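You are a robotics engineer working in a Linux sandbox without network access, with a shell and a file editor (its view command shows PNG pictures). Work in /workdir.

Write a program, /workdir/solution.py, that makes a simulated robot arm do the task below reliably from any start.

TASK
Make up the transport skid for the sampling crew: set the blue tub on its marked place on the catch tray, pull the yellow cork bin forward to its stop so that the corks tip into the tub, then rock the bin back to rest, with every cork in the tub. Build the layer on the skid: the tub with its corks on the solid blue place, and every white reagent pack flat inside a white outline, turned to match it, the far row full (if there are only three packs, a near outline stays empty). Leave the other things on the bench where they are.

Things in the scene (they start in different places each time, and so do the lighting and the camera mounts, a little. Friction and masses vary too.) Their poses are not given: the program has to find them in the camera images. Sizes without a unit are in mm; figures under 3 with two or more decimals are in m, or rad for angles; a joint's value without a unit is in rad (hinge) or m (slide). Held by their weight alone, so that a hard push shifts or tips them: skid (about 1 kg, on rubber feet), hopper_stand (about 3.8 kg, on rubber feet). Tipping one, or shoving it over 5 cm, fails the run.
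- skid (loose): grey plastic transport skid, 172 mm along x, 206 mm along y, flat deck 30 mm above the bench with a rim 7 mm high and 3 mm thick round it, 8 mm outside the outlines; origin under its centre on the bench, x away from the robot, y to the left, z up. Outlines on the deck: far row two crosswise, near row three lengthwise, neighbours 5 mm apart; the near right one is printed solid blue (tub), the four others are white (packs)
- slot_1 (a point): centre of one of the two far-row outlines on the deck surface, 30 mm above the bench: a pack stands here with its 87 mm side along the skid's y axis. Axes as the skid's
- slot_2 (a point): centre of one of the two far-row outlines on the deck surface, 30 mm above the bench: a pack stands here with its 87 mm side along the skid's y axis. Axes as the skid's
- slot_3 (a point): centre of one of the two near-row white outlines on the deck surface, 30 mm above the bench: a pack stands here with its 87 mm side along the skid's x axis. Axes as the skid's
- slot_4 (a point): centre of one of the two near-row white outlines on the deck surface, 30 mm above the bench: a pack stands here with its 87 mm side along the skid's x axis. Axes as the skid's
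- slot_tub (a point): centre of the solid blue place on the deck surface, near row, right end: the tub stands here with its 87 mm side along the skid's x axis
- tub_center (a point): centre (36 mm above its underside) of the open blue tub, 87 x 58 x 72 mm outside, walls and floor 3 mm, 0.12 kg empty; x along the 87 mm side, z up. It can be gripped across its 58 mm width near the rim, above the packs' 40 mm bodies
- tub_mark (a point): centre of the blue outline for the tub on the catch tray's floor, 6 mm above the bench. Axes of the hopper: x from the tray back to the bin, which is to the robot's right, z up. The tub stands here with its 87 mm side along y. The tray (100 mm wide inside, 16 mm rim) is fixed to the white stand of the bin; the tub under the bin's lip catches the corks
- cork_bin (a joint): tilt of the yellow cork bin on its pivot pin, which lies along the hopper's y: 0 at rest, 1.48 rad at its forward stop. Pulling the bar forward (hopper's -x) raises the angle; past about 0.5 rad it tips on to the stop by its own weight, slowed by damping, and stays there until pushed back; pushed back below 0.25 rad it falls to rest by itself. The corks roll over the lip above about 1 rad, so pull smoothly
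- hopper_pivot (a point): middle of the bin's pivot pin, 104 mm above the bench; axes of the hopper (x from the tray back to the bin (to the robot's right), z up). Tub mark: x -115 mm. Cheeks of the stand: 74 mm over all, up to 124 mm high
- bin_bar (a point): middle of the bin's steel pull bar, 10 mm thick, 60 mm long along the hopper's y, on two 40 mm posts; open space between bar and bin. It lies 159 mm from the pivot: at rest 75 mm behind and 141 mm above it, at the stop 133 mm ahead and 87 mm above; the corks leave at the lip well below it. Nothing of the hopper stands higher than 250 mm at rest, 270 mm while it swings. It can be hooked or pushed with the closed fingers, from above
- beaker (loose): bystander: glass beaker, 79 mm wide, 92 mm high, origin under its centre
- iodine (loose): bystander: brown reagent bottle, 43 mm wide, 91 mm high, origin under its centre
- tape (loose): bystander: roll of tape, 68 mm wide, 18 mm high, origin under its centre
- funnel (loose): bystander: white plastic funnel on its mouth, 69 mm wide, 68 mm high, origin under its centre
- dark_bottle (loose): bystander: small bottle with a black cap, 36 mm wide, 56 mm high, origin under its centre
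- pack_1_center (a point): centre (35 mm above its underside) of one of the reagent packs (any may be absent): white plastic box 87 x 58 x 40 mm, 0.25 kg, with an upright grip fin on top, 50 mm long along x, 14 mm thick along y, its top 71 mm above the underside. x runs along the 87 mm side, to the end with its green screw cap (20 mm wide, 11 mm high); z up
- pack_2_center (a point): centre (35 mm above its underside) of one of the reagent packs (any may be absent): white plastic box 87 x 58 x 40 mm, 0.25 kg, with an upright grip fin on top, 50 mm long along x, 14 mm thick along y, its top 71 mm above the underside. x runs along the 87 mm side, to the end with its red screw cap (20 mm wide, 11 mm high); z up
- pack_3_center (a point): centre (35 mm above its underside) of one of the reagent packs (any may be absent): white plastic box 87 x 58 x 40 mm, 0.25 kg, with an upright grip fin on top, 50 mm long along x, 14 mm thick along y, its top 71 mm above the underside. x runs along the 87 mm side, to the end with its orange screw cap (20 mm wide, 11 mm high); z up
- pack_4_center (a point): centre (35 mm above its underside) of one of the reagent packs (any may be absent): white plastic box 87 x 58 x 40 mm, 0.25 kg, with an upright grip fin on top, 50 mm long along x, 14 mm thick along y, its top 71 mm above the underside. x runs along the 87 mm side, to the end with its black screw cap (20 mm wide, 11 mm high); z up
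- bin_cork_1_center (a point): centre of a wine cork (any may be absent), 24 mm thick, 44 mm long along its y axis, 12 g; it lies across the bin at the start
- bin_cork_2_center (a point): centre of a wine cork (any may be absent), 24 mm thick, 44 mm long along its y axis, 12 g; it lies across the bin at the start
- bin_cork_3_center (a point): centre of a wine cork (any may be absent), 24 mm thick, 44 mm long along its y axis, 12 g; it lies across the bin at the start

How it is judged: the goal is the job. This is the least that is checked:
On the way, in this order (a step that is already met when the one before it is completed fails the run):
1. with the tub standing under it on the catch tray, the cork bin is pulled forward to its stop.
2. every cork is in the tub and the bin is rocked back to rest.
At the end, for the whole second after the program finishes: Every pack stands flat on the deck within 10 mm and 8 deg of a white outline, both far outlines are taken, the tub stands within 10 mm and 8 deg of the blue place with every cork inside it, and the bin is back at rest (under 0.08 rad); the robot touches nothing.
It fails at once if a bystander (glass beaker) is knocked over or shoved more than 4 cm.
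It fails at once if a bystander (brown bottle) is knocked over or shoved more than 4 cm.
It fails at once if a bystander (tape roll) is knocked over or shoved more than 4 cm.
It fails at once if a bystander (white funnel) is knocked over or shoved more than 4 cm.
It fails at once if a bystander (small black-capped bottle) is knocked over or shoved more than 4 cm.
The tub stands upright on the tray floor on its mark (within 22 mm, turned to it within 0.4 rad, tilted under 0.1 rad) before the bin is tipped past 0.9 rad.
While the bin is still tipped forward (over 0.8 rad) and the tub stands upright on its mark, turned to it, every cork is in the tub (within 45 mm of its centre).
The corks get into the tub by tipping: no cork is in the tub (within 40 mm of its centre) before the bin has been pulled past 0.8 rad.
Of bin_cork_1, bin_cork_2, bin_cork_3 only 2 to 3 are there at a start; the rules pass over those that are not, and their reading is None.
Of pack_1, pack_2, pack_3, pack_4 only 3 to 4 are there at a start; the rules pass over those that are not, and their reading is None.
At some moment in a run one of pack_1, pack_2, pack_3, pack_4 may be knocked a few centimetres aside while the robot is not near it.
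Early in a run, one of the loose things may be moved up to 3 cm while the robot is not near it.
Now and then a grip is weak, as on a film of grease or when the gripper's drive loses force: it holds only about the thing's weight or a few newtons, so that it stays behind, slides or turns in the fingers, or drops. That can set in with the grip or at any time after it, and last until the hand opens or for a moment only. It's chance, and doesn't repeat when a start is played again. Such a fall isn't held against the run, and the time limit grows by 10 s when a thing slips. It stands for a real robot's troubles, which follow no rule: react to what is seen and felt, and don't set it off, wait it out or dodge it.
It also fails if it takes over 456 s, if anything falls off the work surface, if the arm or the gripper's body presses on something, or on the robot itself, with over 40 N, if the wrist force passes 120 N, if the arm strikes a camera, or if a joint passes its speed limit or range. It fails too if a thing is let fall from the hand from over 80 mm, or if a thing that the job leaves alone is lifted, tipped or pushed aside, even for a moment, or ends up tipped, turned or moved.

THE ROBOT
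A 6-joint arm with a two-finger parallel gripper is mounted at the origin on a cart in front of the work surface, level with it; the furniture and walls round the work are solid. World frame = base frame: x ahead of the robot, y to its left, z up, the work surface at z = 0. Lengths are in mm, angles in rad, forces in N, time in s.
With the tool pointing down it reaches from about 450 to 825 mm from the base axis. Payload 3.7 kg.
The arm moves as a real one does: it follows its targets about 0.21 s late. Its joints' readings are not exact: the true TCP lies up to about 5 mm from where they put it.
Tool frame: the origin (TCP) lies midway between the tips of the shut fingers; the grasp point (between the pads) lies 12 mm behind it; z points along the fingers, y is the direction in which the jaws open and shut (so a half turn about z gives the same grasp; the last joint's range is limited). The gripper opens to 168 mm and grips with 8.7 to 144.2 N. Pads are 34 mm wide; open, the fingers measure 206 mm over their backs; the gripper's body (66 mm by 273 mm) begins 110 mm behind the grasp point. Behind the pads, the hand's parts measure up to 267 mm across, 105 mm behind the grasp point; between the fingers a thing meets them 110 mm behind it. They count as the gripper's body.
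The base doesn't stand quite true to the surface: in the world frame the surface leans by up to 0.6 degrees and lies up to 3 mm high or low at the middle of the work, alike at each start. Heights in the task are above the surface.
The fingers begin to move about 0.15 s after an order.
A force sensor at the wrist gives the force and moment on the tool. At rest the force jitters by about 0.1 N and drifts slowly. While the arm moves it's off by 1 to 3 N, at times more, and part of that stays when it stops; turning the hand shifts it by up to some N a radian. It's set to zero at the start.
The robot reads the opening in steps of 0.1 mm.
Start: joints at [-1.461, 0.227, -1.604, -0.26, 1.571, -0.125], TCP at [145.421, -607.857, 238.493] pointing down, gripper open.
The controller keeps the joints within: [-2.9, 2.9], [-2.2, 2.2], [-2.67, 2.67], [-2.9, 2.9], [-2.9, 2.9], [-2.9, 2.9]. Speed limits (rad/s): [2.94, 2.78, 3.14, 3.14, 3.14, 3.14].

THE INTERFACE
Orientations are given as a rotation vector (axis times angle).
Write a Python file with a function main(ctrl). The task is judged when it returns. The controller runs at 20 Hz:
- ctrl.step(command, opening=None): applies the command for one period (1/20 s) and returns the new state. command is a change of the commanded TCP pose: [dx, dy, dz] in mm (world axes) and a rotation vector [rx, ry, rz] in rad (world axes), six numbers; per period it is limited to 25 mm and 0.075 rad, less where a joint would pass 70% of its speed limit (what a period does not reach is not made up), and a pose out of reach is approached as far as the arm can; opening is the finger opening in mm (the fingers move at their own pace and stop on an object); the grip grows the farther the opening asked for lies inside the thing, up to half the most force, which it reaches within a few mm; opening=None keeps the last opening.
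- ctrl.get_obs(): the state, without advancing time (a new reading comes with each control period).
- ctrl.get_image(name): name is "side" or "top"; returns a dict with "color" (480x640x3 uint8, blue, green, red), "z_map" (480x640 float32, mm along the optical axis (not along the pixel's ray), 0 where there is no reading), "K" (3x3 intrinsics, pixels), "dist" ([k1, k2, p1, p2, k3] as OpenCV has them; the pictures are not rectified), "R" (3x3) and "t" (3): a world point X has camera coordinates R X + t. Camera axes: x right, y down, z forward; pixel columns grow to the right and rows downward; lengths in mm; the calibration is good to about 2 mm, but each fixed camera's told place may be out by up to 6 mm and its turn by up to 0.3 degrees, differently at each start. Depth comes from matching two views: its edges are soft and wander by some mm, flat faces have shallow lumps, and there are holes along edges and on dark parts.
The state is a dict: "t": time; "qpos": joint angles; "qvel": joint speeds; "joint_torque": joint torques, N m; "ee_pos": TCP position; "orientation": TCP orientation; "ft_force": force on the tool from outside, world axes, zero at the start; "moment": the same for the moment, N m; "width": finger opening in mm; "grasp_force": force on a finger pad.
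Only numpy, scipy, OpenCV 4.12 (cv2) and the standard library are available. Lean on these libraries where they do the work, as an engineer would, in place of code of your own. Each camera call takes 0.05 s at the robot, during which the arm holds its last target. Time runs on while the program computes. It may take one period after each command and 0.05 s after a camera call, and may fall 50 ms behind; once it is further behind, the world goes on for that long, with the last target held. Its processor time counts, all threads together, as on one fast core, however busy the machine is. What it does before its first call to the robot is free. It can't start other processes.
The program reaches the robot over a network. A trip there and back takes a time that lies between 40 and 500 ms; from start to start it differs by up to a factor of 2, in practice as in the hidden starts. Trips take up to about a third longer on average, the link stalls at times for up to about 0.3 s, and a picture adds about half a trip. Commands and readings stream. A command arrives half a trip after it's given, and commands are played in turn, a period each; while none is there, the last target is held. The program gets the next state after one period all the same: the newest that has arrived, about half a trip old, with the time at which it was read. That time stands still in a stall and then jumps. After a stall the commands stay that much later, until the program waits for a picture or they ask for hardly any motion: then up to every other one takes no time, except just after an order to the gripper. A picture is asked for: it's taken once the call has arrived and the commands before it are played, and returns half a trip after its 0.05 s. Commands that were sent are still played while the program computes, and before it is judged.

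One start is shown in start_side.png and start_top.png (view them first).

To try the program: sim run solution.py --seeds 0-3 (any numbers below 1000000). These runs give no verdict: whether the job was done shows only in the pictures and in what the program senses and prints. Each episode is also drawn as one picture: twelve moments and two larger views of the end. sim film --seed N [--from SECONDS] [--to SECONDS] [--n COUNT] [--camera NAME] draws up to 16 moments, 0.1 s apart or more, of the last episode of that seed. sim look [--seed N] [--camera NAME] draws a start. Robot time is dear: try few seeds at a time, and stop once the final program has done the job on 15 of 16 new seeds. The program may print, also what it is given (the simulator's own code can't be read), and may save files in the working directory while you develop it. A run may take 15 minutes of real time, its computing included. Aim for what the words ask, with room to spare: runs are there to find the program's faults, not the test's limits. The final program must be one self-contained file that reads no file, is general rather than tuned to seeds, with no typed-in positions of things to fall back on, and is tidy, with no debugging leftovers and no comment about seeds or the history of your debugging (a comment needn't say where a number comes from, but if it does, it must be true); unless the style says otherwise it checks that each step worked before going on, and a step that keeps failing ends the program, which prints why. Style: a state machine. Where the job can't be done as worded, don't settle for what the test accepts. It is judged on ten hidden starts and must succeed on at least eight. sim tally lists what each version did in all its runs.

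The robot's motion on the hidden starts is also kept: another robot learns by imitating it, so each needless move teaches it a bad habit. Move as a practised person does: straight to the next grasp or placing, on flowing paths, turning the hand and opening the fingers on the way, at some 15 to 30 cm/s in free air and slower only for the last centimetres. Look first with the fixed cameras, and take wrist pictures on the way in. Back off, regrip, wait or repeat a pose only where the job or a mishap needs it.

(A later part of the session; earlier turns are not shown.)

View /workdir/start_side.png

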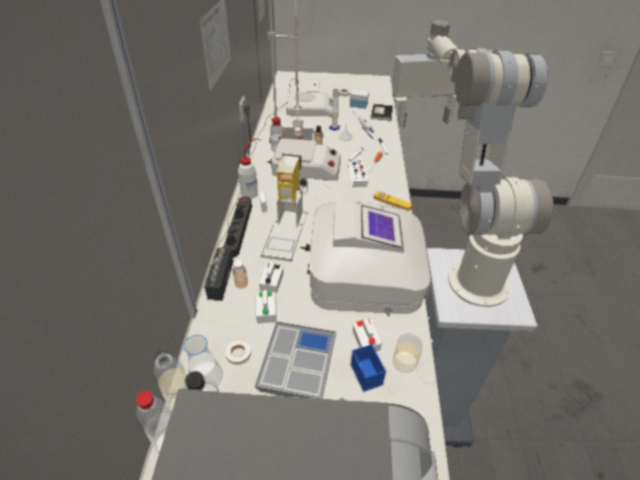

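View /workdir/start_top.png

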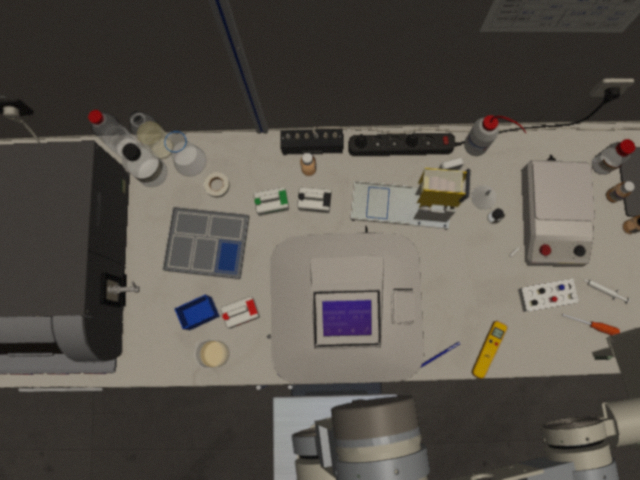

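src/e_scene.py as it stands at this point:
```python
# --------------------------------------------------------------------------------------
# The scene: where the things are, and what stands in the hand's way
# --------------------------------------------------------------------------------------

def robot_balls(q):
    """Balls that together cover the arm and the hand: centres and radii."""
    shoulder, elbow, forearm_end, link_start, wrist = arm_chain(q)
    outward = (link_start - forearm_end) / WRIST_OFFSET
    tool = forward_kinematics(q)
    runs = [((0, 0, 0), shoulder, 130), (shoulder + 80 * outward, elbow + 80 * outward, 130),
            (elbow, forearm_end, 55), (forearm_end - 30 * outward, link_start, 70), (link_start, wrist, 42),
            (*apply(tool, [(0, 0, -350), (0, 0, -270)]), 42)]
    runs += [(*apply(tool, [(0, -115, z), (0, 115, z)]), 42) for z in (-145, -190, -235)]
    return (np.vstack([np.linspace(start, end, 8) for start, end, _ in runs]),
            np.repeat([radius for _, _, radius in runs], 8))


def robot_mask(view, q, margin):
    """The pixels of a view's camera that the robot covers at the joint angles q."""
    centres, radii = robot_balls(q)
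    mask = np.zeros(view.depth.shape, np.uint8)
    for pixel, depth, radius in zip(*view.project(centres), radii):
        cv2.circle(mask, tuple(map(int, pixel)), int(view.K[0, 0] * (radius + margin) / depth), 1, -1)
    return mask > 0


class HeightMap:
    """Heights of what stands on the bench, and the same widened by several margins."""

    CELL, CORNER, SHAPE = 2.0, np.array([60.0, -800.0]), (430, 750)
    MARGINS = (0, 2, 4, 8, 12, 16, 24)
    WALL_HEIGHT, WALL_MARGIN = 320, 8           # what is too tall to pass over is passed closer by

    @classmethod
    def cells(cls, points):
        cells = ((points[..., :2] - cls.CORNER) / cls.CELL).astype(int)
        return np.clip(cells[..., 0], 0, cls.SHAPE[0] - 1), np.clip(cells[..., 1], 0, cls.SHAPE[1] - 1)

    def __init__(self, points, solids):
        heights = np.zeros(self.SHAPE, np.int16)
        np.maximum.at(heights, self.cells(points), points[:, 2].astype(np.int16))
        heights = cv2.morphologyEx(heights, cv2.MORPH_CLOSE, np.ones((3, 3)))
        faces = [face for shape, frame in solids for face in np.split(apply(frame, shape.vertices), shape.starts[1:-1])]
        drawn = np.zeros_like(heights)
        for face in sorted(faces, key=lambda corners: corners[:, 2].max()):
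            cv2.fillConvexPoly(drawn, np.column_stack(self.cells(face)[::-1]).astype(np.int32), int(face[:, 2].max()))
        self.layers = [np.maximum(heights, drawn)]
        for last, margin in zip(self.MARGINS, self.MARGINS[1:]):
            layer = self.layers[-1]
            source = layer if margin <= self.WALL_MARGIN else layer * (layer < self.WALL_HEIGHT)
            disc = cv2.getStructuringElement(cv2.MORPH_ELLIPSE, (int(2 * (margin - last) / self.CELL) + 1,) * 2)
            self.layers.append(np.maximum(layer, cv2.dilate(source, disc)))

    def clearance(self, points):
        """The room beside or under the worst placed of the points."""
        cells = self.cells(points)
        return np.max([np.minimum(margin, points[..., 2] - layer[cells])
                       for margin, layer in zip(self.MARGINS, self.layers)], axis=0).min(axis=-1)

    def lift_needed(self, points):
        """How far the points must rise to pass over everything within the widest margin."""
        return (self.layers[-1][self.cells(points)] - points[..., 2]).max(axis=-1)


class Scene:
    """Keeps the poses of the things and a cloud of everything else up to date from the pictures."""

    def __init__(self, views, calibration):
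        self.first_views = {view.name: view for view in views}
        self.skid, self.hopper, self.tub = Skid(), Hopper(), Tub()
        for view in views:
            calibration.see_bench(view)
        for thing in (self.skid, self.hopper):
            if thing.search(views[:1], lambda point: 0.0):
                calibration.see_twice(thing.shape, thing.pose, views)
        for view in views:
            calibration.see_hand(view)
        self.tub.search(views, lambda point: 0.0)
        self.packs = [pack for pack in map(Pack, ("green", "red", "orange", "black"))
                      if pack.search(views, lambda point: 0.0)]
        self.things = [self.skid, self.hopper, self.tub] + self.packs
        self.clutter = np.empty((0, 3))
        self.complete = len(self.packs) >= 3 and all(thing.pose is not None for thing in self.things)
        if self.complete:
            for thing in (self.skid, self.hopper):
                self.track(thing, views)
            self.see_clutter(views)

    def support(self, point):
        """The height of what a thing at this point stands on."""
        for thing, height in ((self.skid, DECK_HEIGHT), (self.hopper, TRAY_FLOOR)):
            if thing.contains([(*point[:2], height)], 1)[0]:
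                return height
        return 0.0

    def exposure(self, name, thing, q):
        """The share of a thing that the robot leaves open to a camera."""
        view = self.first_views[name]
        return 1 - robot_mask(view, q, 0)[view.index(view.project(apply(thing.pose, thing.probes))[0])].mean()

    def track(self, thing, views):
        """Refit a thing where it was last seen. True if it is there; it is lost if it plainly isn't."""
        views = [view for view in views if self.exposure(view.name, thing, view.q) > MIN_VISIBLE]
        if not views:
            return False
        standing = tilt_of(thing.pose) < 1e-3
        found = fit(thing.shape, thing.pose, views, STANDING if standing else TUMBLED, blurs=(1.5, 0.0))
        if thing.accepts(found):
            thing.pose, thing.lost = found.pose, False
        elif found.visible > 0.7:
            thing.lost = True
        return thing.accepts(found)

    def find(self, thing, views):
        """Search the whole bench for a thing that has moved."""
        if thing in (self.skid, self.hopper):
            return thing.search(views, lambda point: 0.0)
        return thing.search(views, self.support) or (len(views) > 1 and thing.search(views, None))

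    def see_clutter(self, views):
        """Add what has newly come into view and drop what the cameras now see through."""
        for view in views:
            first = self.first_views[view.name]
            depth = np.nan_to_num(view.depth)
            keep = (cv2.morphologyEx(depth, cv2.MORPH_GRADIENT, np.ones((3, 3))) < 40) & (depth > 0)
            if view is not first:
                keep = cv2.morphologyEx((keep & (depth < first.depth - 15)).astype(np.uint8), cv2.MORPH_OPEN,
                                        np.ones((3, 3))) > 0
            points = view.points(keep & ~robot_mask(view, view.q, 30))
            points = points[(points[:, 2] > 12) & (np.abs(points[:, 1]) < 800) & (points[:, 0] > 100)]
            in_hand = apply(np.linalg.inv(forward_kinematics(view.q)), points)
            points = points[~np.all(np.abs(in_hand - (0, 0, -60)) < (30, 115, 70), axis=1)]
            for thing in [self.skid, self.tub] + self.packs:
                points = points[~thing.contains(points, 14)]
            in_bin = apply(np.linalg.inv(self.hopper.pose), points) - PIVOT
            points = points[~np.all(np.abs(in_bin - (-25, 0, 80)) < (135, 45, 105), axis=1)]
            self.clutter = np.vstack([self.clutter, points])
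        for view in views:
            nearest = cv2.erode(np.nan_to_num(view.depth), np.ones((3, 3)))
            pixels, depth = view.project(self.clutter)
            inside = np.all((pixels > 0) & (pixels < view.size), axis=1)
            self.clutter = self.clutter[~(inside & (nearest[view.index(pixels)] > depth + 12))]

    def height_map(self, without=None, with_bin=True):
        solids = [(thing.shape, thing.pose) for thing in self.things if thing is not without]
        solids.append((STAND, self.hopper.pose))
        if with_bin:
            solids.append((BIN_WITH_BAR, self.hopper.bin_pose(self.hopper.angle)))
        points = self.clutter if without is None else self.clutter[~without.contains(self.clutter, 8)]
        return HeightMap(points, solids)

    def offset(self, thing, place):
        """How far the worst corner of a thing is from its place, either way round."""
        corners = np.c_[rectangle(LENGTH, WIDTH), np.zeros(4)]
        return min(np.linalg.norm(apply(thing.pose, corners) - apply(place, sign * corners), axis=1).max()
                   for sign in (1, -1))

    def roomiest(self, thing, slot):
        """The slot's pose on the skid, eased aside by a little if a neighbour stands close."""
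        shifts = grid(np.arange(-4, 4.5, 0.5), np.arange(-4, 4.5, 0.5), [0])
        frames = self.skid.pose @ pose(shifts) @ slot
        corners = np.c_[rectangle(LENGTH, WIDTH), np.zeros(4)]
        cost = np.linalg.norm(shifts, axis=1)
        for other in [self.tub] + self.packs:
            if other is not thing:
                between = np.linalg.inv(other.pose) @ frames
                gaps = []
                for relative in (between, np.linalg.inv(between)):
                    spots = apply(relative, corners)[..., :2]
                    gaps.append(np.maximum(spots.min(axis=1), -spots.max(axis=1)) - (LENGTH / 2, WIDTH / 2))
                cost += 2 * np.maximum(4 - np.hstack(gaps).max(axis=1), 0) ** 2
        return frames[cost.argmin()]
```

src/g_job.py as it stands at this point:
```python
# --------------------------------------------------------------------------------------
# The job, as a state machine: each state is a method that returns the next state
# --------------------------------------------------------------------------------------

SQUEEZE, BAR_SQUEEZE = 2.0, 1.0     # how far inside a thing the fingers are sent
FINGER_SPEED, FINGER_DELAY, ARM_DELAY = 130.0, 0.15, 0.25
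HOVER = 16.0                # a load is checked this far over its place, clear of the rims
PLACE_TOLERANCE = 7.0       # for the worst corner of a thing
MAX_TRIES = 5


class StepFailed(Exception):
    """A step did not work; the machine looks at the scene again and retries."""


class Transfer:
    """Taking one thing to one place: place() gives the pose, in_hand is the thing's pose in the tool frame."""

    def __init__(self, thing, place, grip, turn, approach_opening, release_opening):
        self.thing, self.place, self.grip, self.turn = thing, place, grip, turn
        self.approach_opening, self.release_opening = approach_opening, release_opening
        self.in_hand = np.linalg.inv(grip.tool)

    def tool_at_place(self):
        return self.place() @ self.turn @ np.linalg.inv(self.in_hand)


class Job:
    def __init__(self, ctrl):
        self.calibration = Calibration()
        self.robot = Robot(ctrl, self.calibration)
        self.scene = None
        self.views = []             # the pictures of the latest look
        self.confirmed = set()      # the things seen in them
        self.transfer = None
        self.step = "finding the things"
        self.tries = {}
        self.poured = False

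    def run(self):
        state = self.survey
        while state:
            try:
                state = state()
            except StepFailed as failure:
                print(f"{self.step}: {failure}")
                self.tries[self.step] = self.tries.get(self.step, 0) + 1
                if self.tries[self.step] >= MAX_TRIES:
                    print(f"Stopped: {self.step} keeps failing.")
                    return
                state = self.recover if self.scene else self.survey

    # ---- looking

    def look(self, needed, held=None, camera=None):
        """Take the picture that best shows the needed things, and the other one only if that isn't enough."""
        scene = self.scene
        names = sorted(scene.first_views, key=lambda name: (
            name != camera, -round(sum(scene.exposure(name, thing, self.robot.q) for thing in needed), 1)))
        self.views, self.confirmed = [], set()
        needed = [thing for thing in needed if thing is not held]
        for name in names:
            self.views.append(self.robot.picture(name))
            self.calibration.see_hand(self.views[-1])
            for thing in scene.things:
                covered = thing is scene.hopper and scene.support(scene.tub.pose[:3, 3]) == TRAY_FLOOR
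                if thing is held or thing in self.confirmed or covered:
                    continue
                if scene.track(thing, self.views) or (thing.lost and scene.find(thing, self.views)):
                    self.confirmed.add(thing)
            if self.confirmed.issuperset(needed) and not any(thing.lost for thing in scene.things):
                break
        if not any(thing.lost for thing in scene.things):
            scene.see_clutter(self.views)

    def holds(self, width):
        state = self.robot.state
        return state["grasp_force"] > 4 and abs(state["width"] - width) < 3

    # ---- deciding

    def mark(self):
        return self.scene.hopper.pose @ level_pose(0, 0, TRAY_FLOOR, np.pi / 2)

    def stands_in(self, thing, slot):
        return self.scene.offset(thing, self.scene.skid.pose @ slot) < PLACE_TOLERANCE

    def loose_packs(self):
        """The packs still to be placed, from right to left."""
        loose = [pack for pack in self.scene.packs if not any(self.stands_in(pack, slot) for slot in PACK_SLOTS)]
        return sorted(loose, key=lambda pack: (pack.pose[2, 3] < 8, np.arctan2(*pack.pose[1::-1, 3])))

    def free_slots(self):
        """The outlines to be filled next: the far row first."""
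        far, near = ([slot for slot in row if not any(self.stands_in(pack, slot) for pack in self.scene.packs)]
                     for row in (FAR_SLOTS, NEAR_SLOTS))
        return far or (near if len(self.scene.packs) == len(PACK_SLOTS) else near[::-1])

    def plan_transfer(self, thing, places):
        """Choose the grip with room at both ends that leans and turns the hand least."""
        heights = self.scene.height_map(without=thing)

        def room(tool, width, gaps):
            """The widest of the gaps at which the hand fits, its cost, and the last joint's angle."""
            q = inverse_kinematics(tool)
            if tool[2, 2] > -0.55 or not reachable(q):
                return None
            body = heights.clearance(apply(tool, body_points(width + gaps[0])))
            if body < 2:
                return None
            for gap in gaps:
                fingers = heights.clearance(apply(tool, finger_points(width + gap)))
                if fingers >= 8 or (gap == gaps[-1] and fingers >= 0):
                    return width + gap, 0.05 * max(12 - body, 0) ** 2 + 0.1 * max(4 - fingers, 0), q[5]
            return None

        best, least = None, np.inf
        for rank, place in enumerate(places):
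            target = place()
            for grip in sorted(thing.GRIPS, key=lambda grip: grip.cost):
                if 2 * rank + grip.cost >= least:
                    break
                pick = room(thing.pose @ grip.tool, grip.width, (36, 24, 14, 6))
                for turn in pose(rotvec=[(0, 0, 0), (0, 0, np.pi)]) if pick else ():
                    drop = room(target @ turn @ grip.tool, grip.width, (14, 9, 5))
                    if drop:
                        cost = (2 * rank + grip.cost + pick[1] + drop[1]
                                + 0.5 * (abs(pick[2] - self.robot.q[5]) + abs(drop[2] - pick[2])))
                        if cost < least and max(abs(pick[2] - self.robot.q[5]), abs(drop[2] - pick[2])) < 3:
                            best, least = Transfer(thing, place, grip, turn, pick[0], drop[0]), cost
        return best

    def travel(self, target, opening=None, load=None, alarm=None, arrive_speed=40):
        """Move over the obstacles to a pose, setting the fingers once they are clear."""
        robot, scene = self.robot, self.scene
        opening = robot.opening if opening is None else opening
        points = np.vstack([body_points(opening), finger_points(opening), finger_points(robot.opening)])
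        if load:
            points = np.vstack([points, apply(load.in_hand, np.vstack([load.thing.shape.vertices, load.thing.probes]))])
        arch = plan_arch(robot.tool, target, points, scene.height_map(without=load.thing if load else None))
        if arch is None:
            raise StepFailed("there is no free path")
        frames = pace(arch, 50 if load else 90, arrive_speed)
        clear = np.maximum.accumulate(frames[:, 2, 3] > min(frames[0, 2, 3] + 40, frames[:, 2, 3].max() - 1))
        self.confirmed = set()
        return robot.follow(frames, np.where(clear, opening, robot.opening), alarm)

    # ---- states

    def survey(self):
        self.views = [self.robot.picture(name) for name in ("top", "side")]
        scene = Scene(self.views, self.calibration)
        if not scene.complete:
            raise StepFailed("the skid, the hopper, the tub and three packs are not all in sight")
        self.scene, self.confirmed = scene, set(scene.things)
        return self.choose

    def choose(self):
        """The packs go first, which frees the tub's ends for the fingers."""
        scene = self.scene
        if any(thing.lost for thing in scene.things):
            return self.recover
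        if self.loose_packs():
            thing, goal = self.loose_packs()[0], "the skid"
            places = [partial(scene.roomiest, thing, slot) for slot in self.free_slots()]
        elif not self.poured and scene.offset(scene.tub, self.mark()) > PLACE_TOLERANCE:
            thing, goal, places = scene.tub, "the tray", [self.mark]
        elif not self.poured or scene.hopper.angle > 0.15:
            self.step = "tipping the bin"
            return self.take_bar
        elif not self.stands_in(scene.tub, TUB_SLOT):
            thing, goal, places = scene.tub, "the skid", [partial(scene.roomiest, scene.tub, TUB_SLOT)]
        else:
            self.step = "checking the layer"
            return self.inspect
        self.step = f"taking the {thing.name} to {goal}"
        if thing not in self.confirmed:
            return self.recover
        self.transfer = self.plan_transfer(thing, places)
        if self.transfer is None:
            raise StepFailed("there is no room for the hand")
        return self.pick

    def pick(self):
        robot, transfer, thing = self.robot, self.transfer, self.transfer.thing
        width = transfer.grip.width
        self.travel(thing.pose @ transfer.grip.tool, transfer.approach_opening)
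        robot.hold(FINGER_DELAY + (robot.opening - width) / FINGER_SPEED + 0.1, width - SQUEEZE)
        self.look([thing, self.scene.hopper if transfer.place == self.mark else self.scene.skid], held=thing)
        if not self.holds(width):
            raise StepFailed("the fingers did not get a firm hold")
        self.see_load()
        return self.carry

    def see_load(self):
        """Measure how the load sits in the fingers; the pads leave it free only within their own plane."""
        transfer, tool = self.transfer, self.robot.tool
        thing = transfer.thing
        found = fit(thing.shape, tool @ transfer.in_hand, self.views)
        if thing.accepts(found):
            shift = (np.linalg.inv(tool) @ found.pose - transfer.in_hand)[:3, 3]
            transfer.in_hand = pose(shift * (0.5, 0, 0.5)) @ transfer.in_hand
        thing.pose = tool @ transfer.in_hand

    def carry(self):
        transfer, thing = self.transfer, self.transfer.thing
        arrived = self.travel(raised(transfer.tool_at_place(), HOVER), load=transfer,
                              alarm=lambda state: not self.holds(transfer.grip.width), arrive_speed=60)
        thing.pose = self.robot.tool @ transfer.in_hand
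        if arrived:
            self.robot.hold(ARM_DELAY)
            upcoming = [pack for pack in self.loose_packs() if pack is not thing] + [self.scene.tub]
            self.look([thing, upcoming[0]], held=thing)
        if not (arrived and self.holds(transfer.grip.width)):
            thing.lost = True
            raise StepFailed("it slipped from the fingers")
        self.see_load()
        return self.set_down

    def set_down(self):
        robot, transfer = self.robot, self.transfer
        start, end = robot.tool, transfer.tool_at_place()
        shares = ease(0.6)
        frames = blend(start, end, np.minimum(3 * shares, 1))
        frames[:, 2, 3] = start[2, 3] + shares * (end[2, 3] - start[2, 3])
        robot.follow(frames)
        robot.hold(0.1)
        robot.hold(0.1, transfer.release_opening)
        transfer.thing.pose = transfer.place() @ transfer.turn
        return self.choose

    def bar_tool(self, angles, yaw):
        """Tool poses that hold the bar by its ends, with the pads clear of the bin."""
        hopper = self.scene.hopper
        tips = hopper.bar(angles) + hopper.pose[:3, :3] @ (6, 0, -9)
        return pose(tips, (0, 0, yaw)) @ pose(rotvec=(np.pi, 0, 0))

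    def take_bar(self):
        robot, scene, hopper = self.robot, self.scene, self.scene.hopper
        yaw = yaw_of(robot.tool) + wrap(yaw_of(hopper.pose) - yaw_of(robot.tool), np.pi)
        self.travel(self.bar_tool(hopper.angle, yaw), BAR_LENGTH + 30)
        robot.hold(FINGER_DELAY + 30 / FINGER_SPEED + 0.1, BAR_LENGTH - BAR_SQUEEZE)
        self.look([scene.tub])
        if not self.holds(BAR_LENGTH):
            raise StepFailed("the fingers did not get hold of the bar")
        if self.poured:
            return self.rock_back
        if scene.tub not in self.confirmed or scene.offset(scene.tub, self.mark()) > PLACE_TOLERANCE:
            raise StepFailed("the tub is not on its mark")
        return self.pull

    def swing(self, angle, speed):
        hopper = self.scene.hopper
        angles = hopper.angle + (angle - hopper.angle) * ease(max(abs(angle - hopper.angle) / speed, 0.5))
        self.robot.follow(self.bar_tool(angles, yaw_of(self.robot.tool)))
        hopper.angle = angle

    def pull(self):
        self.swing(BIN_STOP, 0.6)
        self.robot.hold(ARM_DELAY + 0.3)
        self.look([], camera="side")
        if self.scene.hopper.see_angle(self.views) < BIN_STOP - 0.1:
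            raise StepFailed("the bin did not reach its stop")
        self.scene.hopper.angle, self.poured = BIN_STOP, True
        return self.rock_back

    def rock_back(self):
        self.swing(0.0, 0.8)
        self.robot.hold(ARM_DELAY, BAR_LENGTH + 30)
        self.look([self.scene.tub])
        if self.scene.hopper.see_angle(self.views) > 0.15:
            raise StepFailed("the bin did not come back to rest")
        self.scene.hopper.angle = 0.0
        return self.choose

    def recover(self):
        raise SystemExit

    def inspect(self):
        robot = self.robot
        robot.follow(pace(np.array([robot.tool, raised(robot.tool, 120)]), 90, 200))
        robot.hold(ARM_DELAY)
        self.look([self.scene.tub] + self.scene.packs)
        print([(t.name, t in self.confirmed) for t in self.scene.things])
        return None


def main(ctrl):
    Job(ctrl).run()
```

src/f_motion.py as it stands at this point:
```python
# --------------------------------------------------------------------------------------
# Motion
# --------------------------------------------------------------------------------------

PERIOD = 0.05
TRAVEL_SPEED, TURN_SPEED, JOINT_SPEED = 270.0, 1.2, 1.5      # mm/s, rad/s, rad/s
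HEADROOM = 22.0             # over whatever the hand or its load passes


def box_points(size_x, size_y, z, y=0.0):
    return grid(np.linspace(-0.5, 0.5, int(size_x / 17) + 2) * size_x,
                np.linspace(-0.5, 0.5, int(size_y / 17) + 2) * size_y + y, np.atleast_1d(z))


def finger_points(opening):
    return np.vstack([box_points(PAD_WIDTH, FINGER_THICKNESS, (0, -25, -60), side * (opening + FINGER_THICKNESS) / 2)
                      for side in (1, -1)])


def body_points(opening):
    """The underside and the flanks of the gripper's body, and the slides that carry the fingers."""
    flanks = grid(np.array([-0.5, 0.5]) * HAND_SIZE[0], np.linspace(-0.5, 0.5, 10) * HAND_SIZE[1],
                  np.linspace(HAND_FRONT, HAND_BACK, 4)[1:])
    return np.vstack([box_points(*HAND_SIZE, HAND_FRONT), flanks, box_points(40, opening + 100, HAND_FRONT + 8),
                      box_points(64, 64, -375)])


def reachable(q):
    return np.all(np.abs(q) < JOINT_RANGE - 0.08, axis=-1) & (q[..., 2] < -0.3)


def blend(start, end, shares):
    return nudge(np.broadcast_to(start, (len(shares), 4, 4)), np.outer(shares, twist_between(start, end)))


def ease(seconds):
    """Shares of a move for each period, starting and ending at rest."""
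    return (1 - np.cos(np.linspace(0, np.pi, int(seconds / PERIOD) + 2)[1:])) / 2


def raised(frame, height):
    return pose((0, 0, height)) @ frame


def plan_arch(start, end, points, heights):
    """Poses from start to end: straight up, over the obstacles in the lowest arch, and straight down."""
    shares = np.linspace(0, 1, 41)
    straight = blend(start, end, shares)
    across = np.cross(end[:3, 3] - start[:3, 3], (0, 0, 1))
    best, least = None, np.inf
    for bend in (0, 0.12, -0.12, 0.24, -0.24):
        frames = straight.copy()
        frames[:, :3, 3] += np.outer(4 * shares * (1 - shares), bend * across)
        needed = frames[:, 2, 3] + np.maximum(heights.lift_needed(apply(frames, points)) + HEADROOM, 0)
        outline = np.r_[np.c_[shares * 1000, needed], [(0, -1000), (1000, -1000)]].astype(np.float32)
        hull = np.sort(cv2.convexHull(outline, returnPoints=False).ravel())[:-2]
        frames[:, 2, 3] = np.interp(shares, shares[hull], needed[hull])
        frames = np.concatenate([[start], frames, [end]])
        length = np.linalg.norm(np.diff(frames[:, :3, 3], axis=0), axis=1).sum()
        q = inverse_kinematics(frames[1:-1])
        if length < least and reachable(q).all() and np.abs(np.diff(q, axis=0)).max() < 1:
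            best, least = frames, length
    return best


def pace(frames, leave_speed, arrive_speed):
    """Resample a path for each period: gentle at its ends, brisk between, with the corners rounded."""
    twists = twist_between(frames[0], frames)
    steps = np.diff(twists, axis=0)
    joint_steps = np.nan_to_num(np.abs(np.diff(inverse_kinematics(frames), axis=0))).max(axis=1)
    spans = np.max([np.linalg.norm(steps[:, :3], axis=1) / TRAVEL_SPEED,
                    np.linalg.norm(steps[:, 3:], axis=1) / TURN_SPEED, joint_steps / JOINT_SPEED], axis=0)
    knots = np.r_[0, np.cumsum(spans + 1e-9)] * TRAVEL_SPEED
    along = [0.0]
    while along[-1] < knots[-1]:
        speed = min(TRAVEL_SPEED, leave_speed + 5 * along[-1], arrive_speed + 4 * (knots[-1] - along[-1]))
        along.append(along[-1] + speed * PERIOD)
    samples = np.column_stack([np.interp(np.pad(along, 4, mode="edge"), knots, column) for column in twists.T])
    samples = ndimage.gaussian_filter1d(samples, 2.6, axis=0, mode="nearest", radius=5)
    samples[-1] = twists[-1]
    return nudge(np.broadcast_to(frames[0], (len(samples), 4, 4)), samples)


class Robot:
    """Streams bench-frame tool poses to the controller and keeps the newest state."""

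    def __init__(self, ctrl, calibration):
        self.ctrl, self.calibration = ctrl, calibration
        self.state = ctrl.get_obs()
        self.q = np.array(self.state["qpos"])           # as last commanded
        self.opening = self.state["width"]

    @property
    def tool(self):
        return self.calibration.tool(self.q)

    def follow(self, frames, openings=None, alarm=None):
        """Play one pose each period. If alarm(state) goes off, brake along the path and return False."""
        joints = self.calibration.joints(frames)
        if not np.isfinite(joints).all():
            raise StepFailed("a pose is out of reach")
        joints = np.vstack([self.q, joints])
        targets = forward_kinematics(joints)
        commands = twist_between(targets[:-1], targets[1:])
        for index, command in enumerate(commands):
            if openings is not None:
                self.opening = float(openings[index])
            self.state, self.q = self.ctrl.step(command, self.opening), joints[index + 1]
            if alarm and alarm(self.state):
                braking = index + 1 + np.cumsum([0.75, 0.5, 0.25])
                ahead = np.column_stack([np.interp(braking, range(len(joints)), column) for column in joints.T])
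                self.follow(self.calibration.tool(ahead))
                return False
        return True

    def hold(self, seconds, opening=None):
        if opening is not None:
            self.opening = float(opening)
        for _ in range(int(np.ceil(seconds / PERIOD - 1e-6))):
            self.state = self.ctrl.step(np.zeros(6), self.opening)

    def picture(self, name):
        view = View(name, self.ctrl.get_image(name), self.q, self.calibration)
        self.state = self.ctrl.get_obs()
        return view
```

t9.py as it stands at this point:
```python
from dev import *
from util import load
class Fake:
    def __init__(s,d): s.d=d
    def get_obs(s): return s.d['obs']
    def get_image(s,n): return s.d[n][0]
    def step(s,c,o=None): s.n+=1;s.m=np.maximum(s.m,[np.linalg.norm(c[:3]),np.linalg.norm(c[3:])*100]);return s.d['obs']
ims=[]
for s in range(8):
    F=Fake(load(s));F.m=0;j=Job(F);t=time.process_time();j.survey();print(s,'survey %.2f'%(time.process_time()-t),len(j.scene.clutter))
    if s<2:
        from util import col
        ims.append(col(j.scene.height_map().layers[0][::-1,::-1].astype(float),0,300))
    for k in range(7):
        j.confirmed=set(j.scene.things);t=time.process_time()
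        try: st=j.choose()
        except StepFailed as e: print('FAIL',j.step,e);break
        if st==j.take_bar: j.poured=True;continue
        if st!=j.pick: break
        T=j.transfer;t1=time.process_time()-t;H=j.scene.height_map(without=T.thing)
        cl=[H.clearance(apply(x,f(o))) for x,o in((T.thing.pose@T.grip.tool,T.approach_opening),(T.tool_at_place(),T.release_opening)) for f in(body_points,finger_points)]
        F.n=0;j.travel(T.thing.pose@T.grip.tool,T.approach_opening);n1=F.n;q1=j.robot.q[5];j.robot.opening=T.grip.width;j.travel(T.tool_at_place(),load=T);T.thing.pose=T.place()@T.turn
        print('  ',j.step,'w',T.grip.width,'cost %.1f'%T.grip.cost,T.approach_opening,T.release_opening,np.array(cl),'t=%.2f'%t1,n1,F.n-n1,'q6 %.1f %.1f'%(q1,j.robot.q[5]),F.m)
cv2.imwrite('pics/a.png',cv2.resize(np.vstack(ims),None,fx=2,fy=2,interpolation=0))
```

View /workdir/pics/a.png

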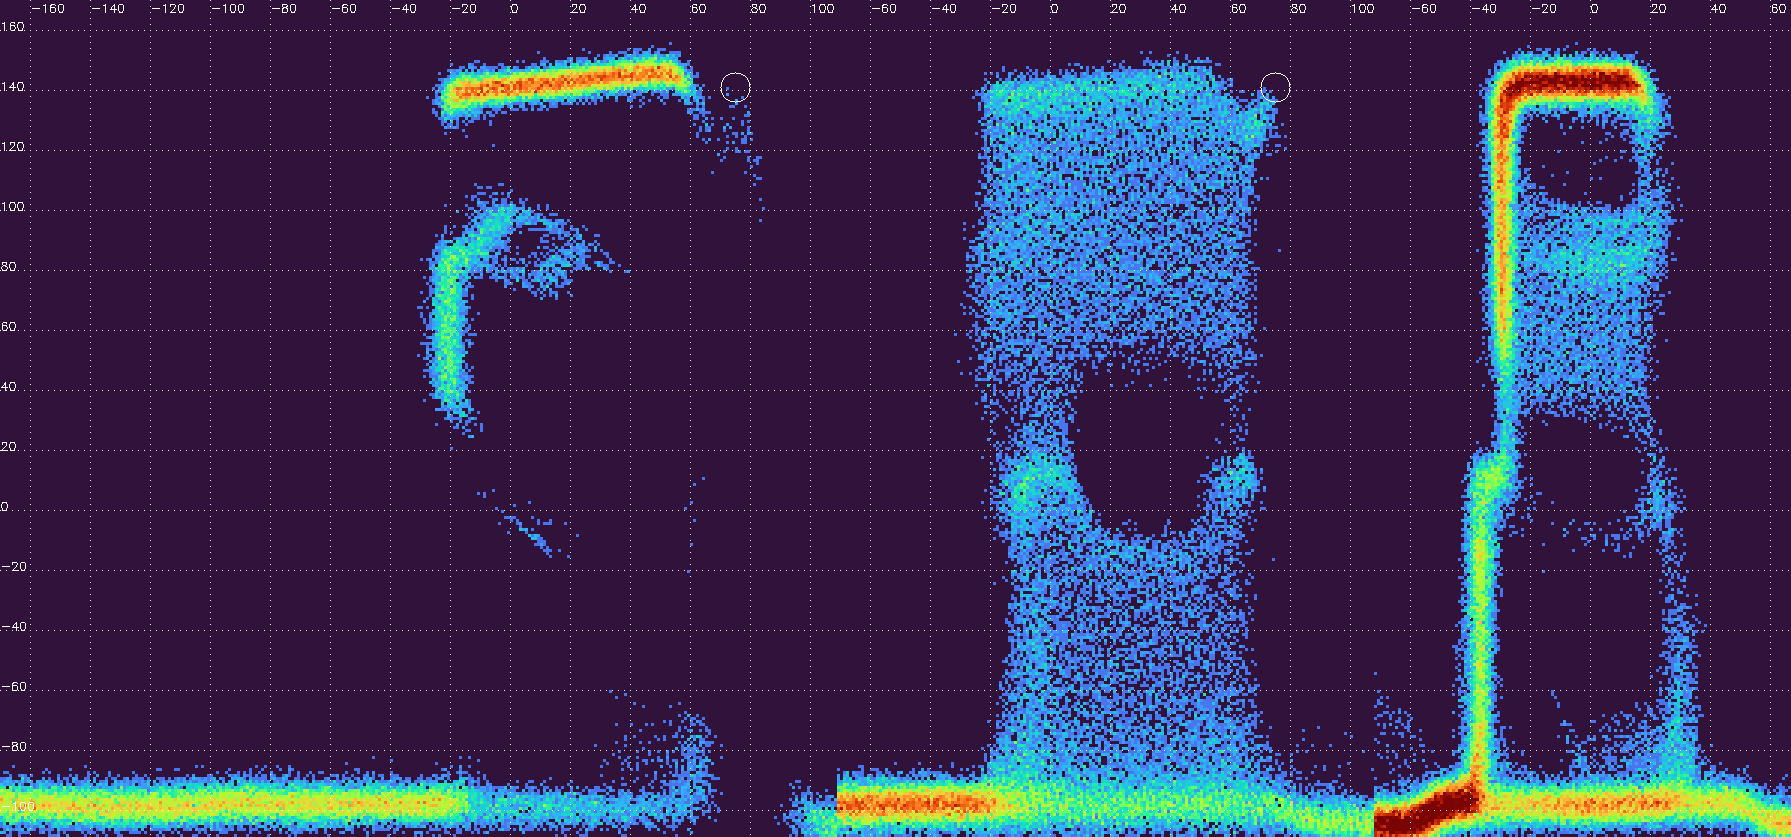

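```bash
cd /workdir; python3 - <<'E'
s=open('src/e_scene.py').read()
s=s.replace('''            points = points[(points[:, 2] > 12) & (np.abs(points[:, 1]) < 800) & (points[:, 0] > 100)]
''','''            points = points[np.all((points > (100, -800, 12)) & (points < (900, 700, 560)), axis=1)]
''')
s=s.replace('''            self.clutter = self.clutter[~(inside & (nearest[view.index(pixels)] > depth + 12))]
''','''            self.clutter = self.clutter[~(inside & (nearest[view.index(pixels)] > depth + 12))]
        cells, tops = HeightMap.cells(self.clutter), np.zeros(HeightMap.SHAPE)
        np.maximum.at(tops, cells, self.clutter[:, 2])
        self.clutter = self.clutter[self.clutter[:, 2] == tops[cells]]
''')
open('src/e_scene.py','w').write(s)
s=open('src/g_job.py').read()
s=s.replace('''hand fits, its cost, and the last joint's angle."""
            q = inverse_kinematics(tool)
            if tool[2, 2] > -0.55 or not reachable(q):''','''hand fits, and a cost for how tight it is."""
            if tool[2, 2] > -0.55:''').replace(", 0), q[5]",", 0)")
a=s.index("                pick = room(");b=s.index("        return best")
s=s[:a]+'''                at_pick = thing.pose @ grip.tool
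                pick = room(at_pick, grip.width, (36, 24, 14, 6))
                if pick is None:
                    continue
                pick_cost = 2 * rank + grip.cost + pick[1] + 0.6 * turning(self.robot.tool, at_pick)
                for turn in pose(rotvec=[(0, 0, 0), (0, 0, np.pi)]):
                    at_place = target @ turn @ grip.tool
                    drop = room(at_place, grip.width, (14, 9, 5))
                    cost = pick_cost + drop[1] + 0.6 * turning(at_pick, at_place) if drop else np.inf
                    if cost < least:
                        best, least = Transfer(thing, place, grip, turn, pick[0], drop[0]), cost
'''+s[b:]
open('src/g_job.py','w').write(s)
s=open('src/f_motion.py').read()
s=s.replace('''def reachable(q):
    return np.all(np.abs(q) < JOINT_RANGE - 0.08, axis=-1) & (q[..., 2] < -0.3)
''','''def passable(frames):
    """Whether the arm can go through the poses with no joint near its limit or wrapping round."""
    q = inverse_kinematics(frames)
    return np.all(np.abs(q) < JOINT_RANGE - 0.08) and np.all(q[:, 2] < -0.3) and np.abs(np.diff(q, axis=0)).max() < 2
''').replace('''def ease(''','''def turning(start, end):
    """The angle the hand turns through between two poses; infinite if the joints don't allow it."""
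    if not passable(blend(start, end, np.linspace(0, 1, 5))):
        return np.inf
    return np.linalg.norm(twist_between(start, end)[3:])


def ease(''').replace('''        q = inverse_kinematics(frames[1:-1])
        if length < least and reachable(q).all() and np.abs(np.diff(q, axis=0)).max() < 1:''','''        if length < least and passable(frames):''')
open('src/f_motion.py','w').write(s)
s=open('t9.py').read()
s=s.replace("    for k in range(7):","    cv2.imwrite('pics/a.png',cv2.resize(np.vstack(ims),None,fx=2,fy=2,interpolation=0))\n    for k in range(7):")
open('t9.py','w').write(s)
E
python3 t9.py
```

View /workdir/pics/a.png

```text
0 survey 1.93 62764
   taking the green pack to the skid w 14.0 cost 0.0 50.0 28.0 [24. 24. 24. 24.] t=0.06 93 39 q6 1.5 2.2 [13.52  2.15]
   taking the black pack to the skid w 14.0 cost 0.0 50.0 28.0 [24. 24. 24. 24.] t=0.05 43 46 q6 2.2 2.0 [13.52  2.15]
   taking the red pack to the skid w 14.0 cost 0.0 50.0 28.0 [24. 24. 24. 24.] t=0.09 40 45 q6 2.0 0.6 [13.52  6.  ]
   taking the tub to the tray w 87.0 cost 0.5 123.0 101.0 [24. 24. 12. 24.] t=0.08 76 62 q6 -0.6 1.4 [13.52  6.  ]
   taking the tub to the skid w 87.0 cost 0.5 123.0 92.0 [12. 24. 24.  2.] t=0.08 22 59 q6 1.4 2.1 [13.52  6.  ]
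1 survey 1.36 62514
Traceback (most recent call last):
  File "/workdir/t9.py", line 23, in <module>
    F.n=0;j.travel(T.thing.pose@T.grip.tool,T.approach_opening);n1=F.n;q1=j.robot.q[5];j.robot.opening=T.grip.width;j.travel(T.tool_at_place(),load=T);T.thing.pose=T.place()@T.turn
          ~~~~~~~~^^^^^^^^^^^^^^^^^^^^^^^^^^^^^^^^^^^^^^^^^^^^^
  File "solution.py", line 1142, in travel
dev.StepFailed: there is no free path
```

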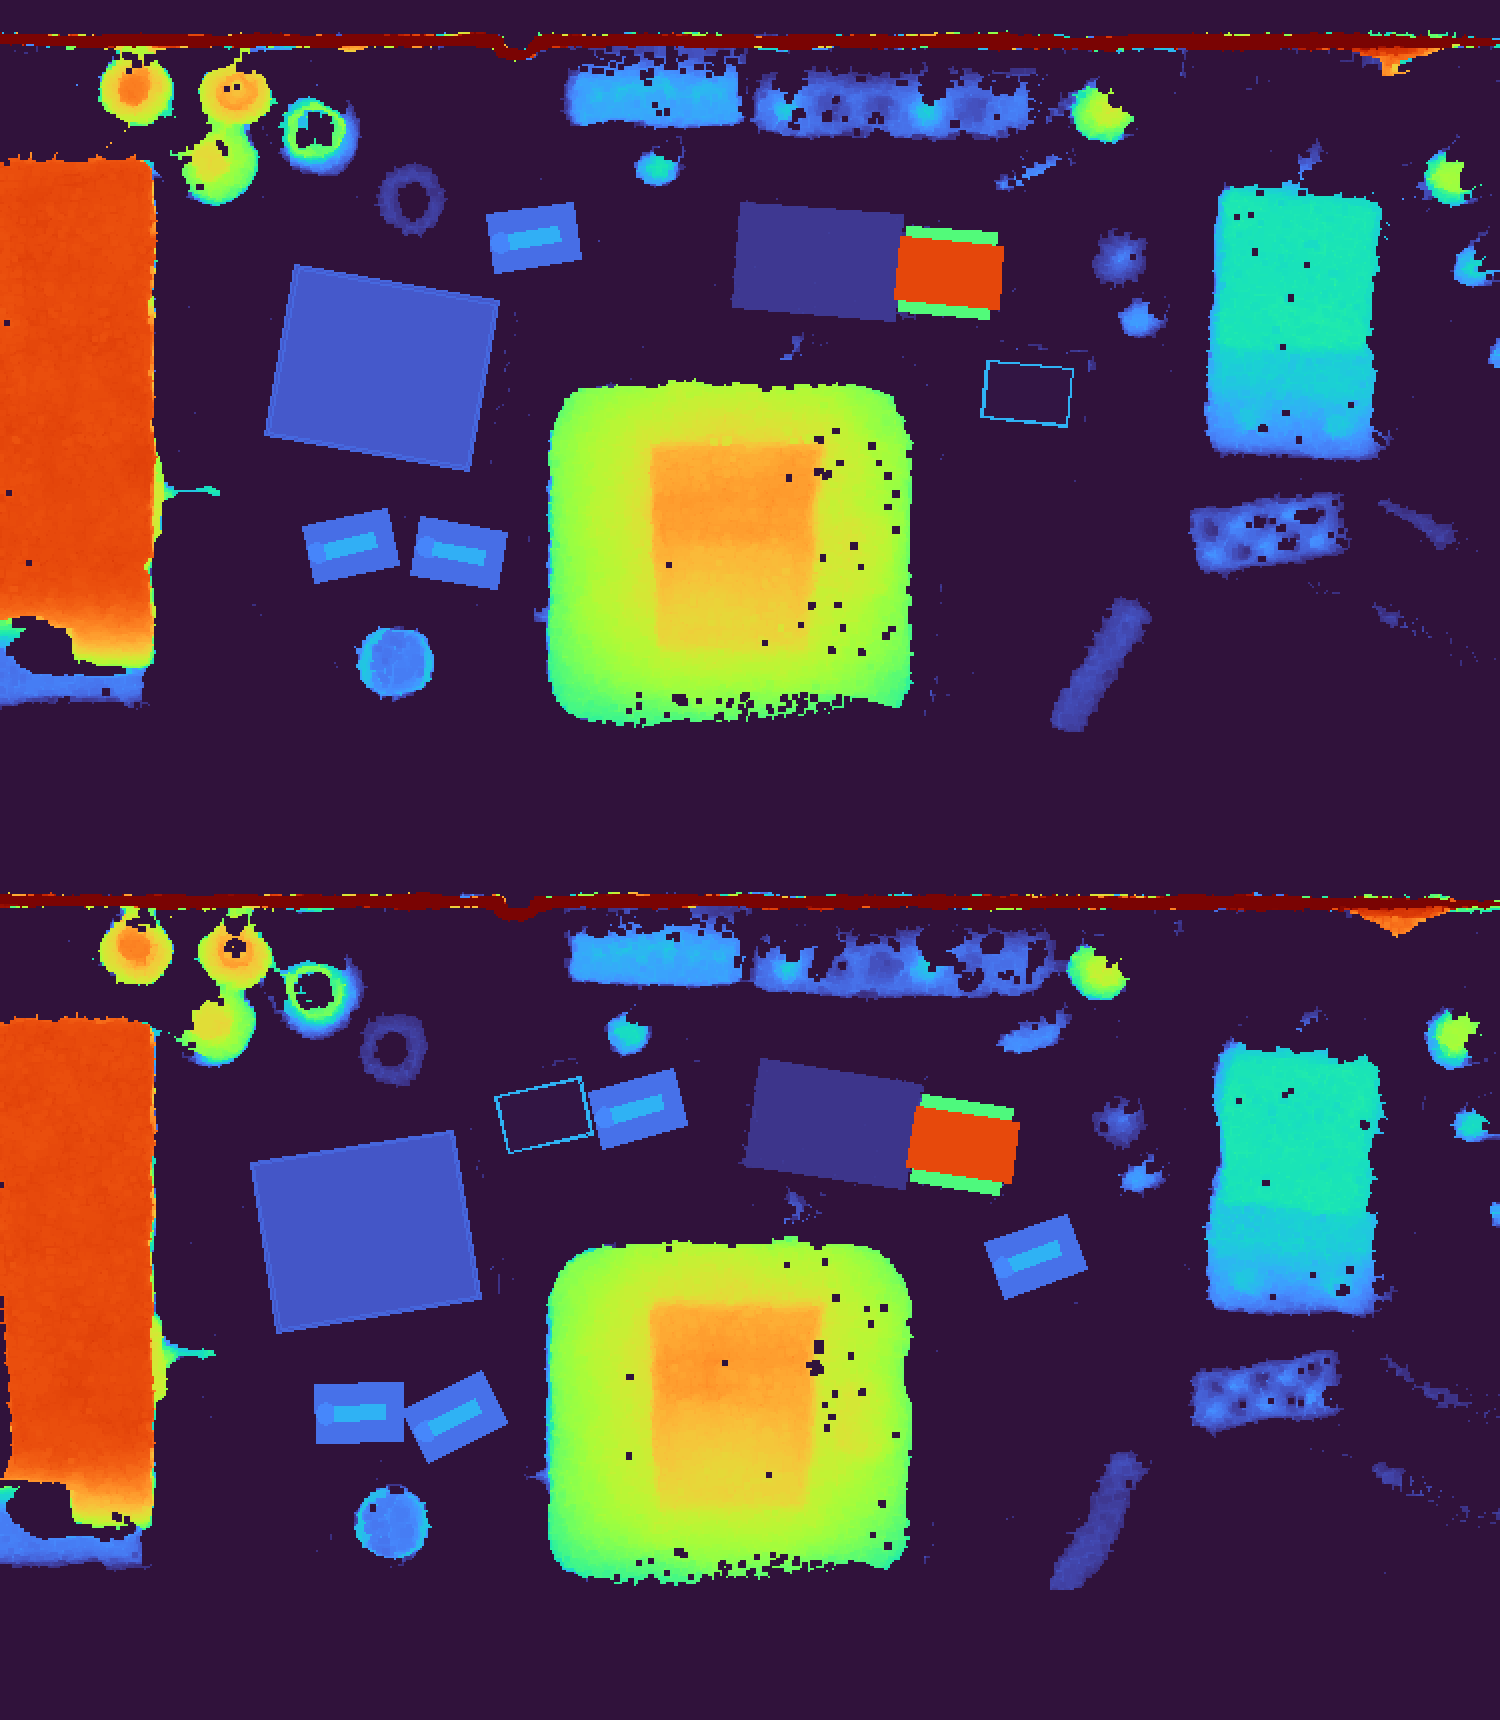

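```bash
cd /workdir; python3 - <<'E'
s=open('src/g_job.py').read()
a=s.index("        best, least = None, np.inf");b=s.index("    # ---- states")
s=s[:a]+'''        best, least = None, np.inf
        for rank, place in enumerate(places):
            target = place()
            for grip in sorted(thing.GRIPS, key=lambda grip: grip.cost):
                if 2 * rank + grip.cost >= least:
                    break
                at_pick = thing.pose @ grip.tool
                pick = room(at_pick, grip.width, (36, 24, 14, 6))
                if pick is None:
                    continue
                pick_cost = 2 * rank + grip.cost + pick[1] + 0.6 * turning(self.robot.tool, at_pick)
                for turn in pose(rotvec=[(0, 0, 0), (0, 0, np.pi)]):
                    at_place = target @ turn @ grip.tool
                    drop = room(at_place, grip.width, (14, 9, 5))
                    cost = pick_cost + drop[1] + 0.6 * turning(at_pick, at_place) if drop else np.inf
                    if cost < least:
                        transfer = Transfer(thing, place, grip, turn, pick[0], drop[0])
                        if (plan_arch(self.robot.tool, at_pick, hand_points(pick[0]), heights) is not None
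                                and plan_arch(at_pick, at_place, transfer.points(), heights) is not None):
                            best, least = transfer, cost
        return best

    def reach(self, target, opening):
        """Take the empty hand over the obstacles to a pose, setting the fingers once they are clear."""
        robot = self.robot
        points = np.vstack([hand_points(opening), finger_points(robot.opening)])
        frames = pace(plan_arch(robot.tool, target, points, self.scene.height_map()), 90, 40)
        clear = np.maximum.accumulate(frames[:, 2, 3] > min(frames[0, 2, 3] + 40, frames[:, 2, 3].max() - 1))
        self.confirmed = set()
        robot.follow(frames, np.where(clear, opening, robot.opening))

'''+s[b:]
s=s.replace("self.travel(thing.pose @","self.reach(thing.pose @").replace("self.travel(self.bar_tool","self.reach(self.bar_tool")
s=s.replace('''        arrived = self.travel(raised(transfer.tool_at_place(), HOVER), load=transfer,
                              alarm=lambda state: not self.holds(transfer.grip.width), arrive_speed=60)
''','''        arch = plan_arch(self.robot.tool, raised(transfer.tool_at_place(), HOVER), transfer.points(),
                         self.scene.height_map(without=thing))
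        arrived = self.robot.follow(pace(arch, 50, 60), alarm=lambda state: not self.holds(transfer.grip.width))
''').replace('''    def tool_at_place(self):''','''    def points(self):
        """The hand and its load, in the tool frame."""
        load = np.vstack([self.thing.shape.vertices, self.thing.probes])
        return np.vstack([hand_points(self.grip.width), apply(self.in_hand, load)])

    def tool_at_place(self):''')
open('src/g_job.py','w').write(s)
s=open('src/f_motion.py').read()
s=s.replace('''def passable''','''def hand_points(opening):
    return np.vstack([body_points(opening), finger_points(opening)])


def passable''').replace('''    twists = twist_between(frames[0], frames)
''','''    if frames is None:
        raise StepFailed("there is no free path")
    twists = twist_between(frames[0], frames)
''')
open('src/f_motion.py','w').write(s)
s=open('t9.py').read()
s=s.replace("j.travel(T.thing.pose","j.reach(T.thing.pose").replace("j.travel(T.tool_at_place(),load=T)","j.robot.follow(pace(plan_arch(j.robot.tool,T.tool_at_place(),T.points(),H),50,60))")
open('t9.py','w').write(s)
E
python3 t9.py
```

```text
0 survey 1.77 62764
   taking the green pack to the skid w 14.0 cost 0.0 50.0 28.0 [24. 24. 24. 24.] t=0.09 93 38 q6 1.5 2.2 [13.52  2.15]
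   taking the black pack to the skid w 14.0 cost 0.0 50.0 28.0 [24. 24. 24. 24.] t=0.09 43 44 q6 2.2 2.0 [13.52  2.15]
   taking the red pack to the skid w 14.0 cost 0.0 50.0 28.0 [24. 24. 24. 24.] t=0.07 40 44 q6 2.0 0.6 [13.52  6.  ]
   taking the tub to the tray w 87.0 cost 0.5 123.0 101.0 [24. 24. 12. 24.] t=0.13 76 60 q6 -0.6 1.4 [13.52  6.  ]
   taking the tub to the skid w 87.0 cost 0.5 123.0 92.0 [12. 24. 24.  2.] t=0.10 22 58 q6 1.4 2.1 [13.52  6.  ]
1 survey 1.35 62514
Traceback (most recent call last):
  File "/workdir/t9.py", line 23, in <module>
    F.n=0;j.reach(T.thing.pose@T.grip.tool,T.approach_opening);n1=F.n;q1=j.robot.q[5];j.robot.opening=T.grip.width;j.robot.follow(pace(plan_arch(j.robot.tool,T.tool_at_place(),T.points(),H),50,60));T.thing.pose=T.place()@T.turn
          ~~~~~~~^^^^^^^^^^^^^^^^^^^^^^^^^^^^^^^^^^^^^^^^^^^^^
  File "solution.py", line 1151, in reach
  File "solution.py", line 944, in pace
dev.StepFailed: there is no free path
```

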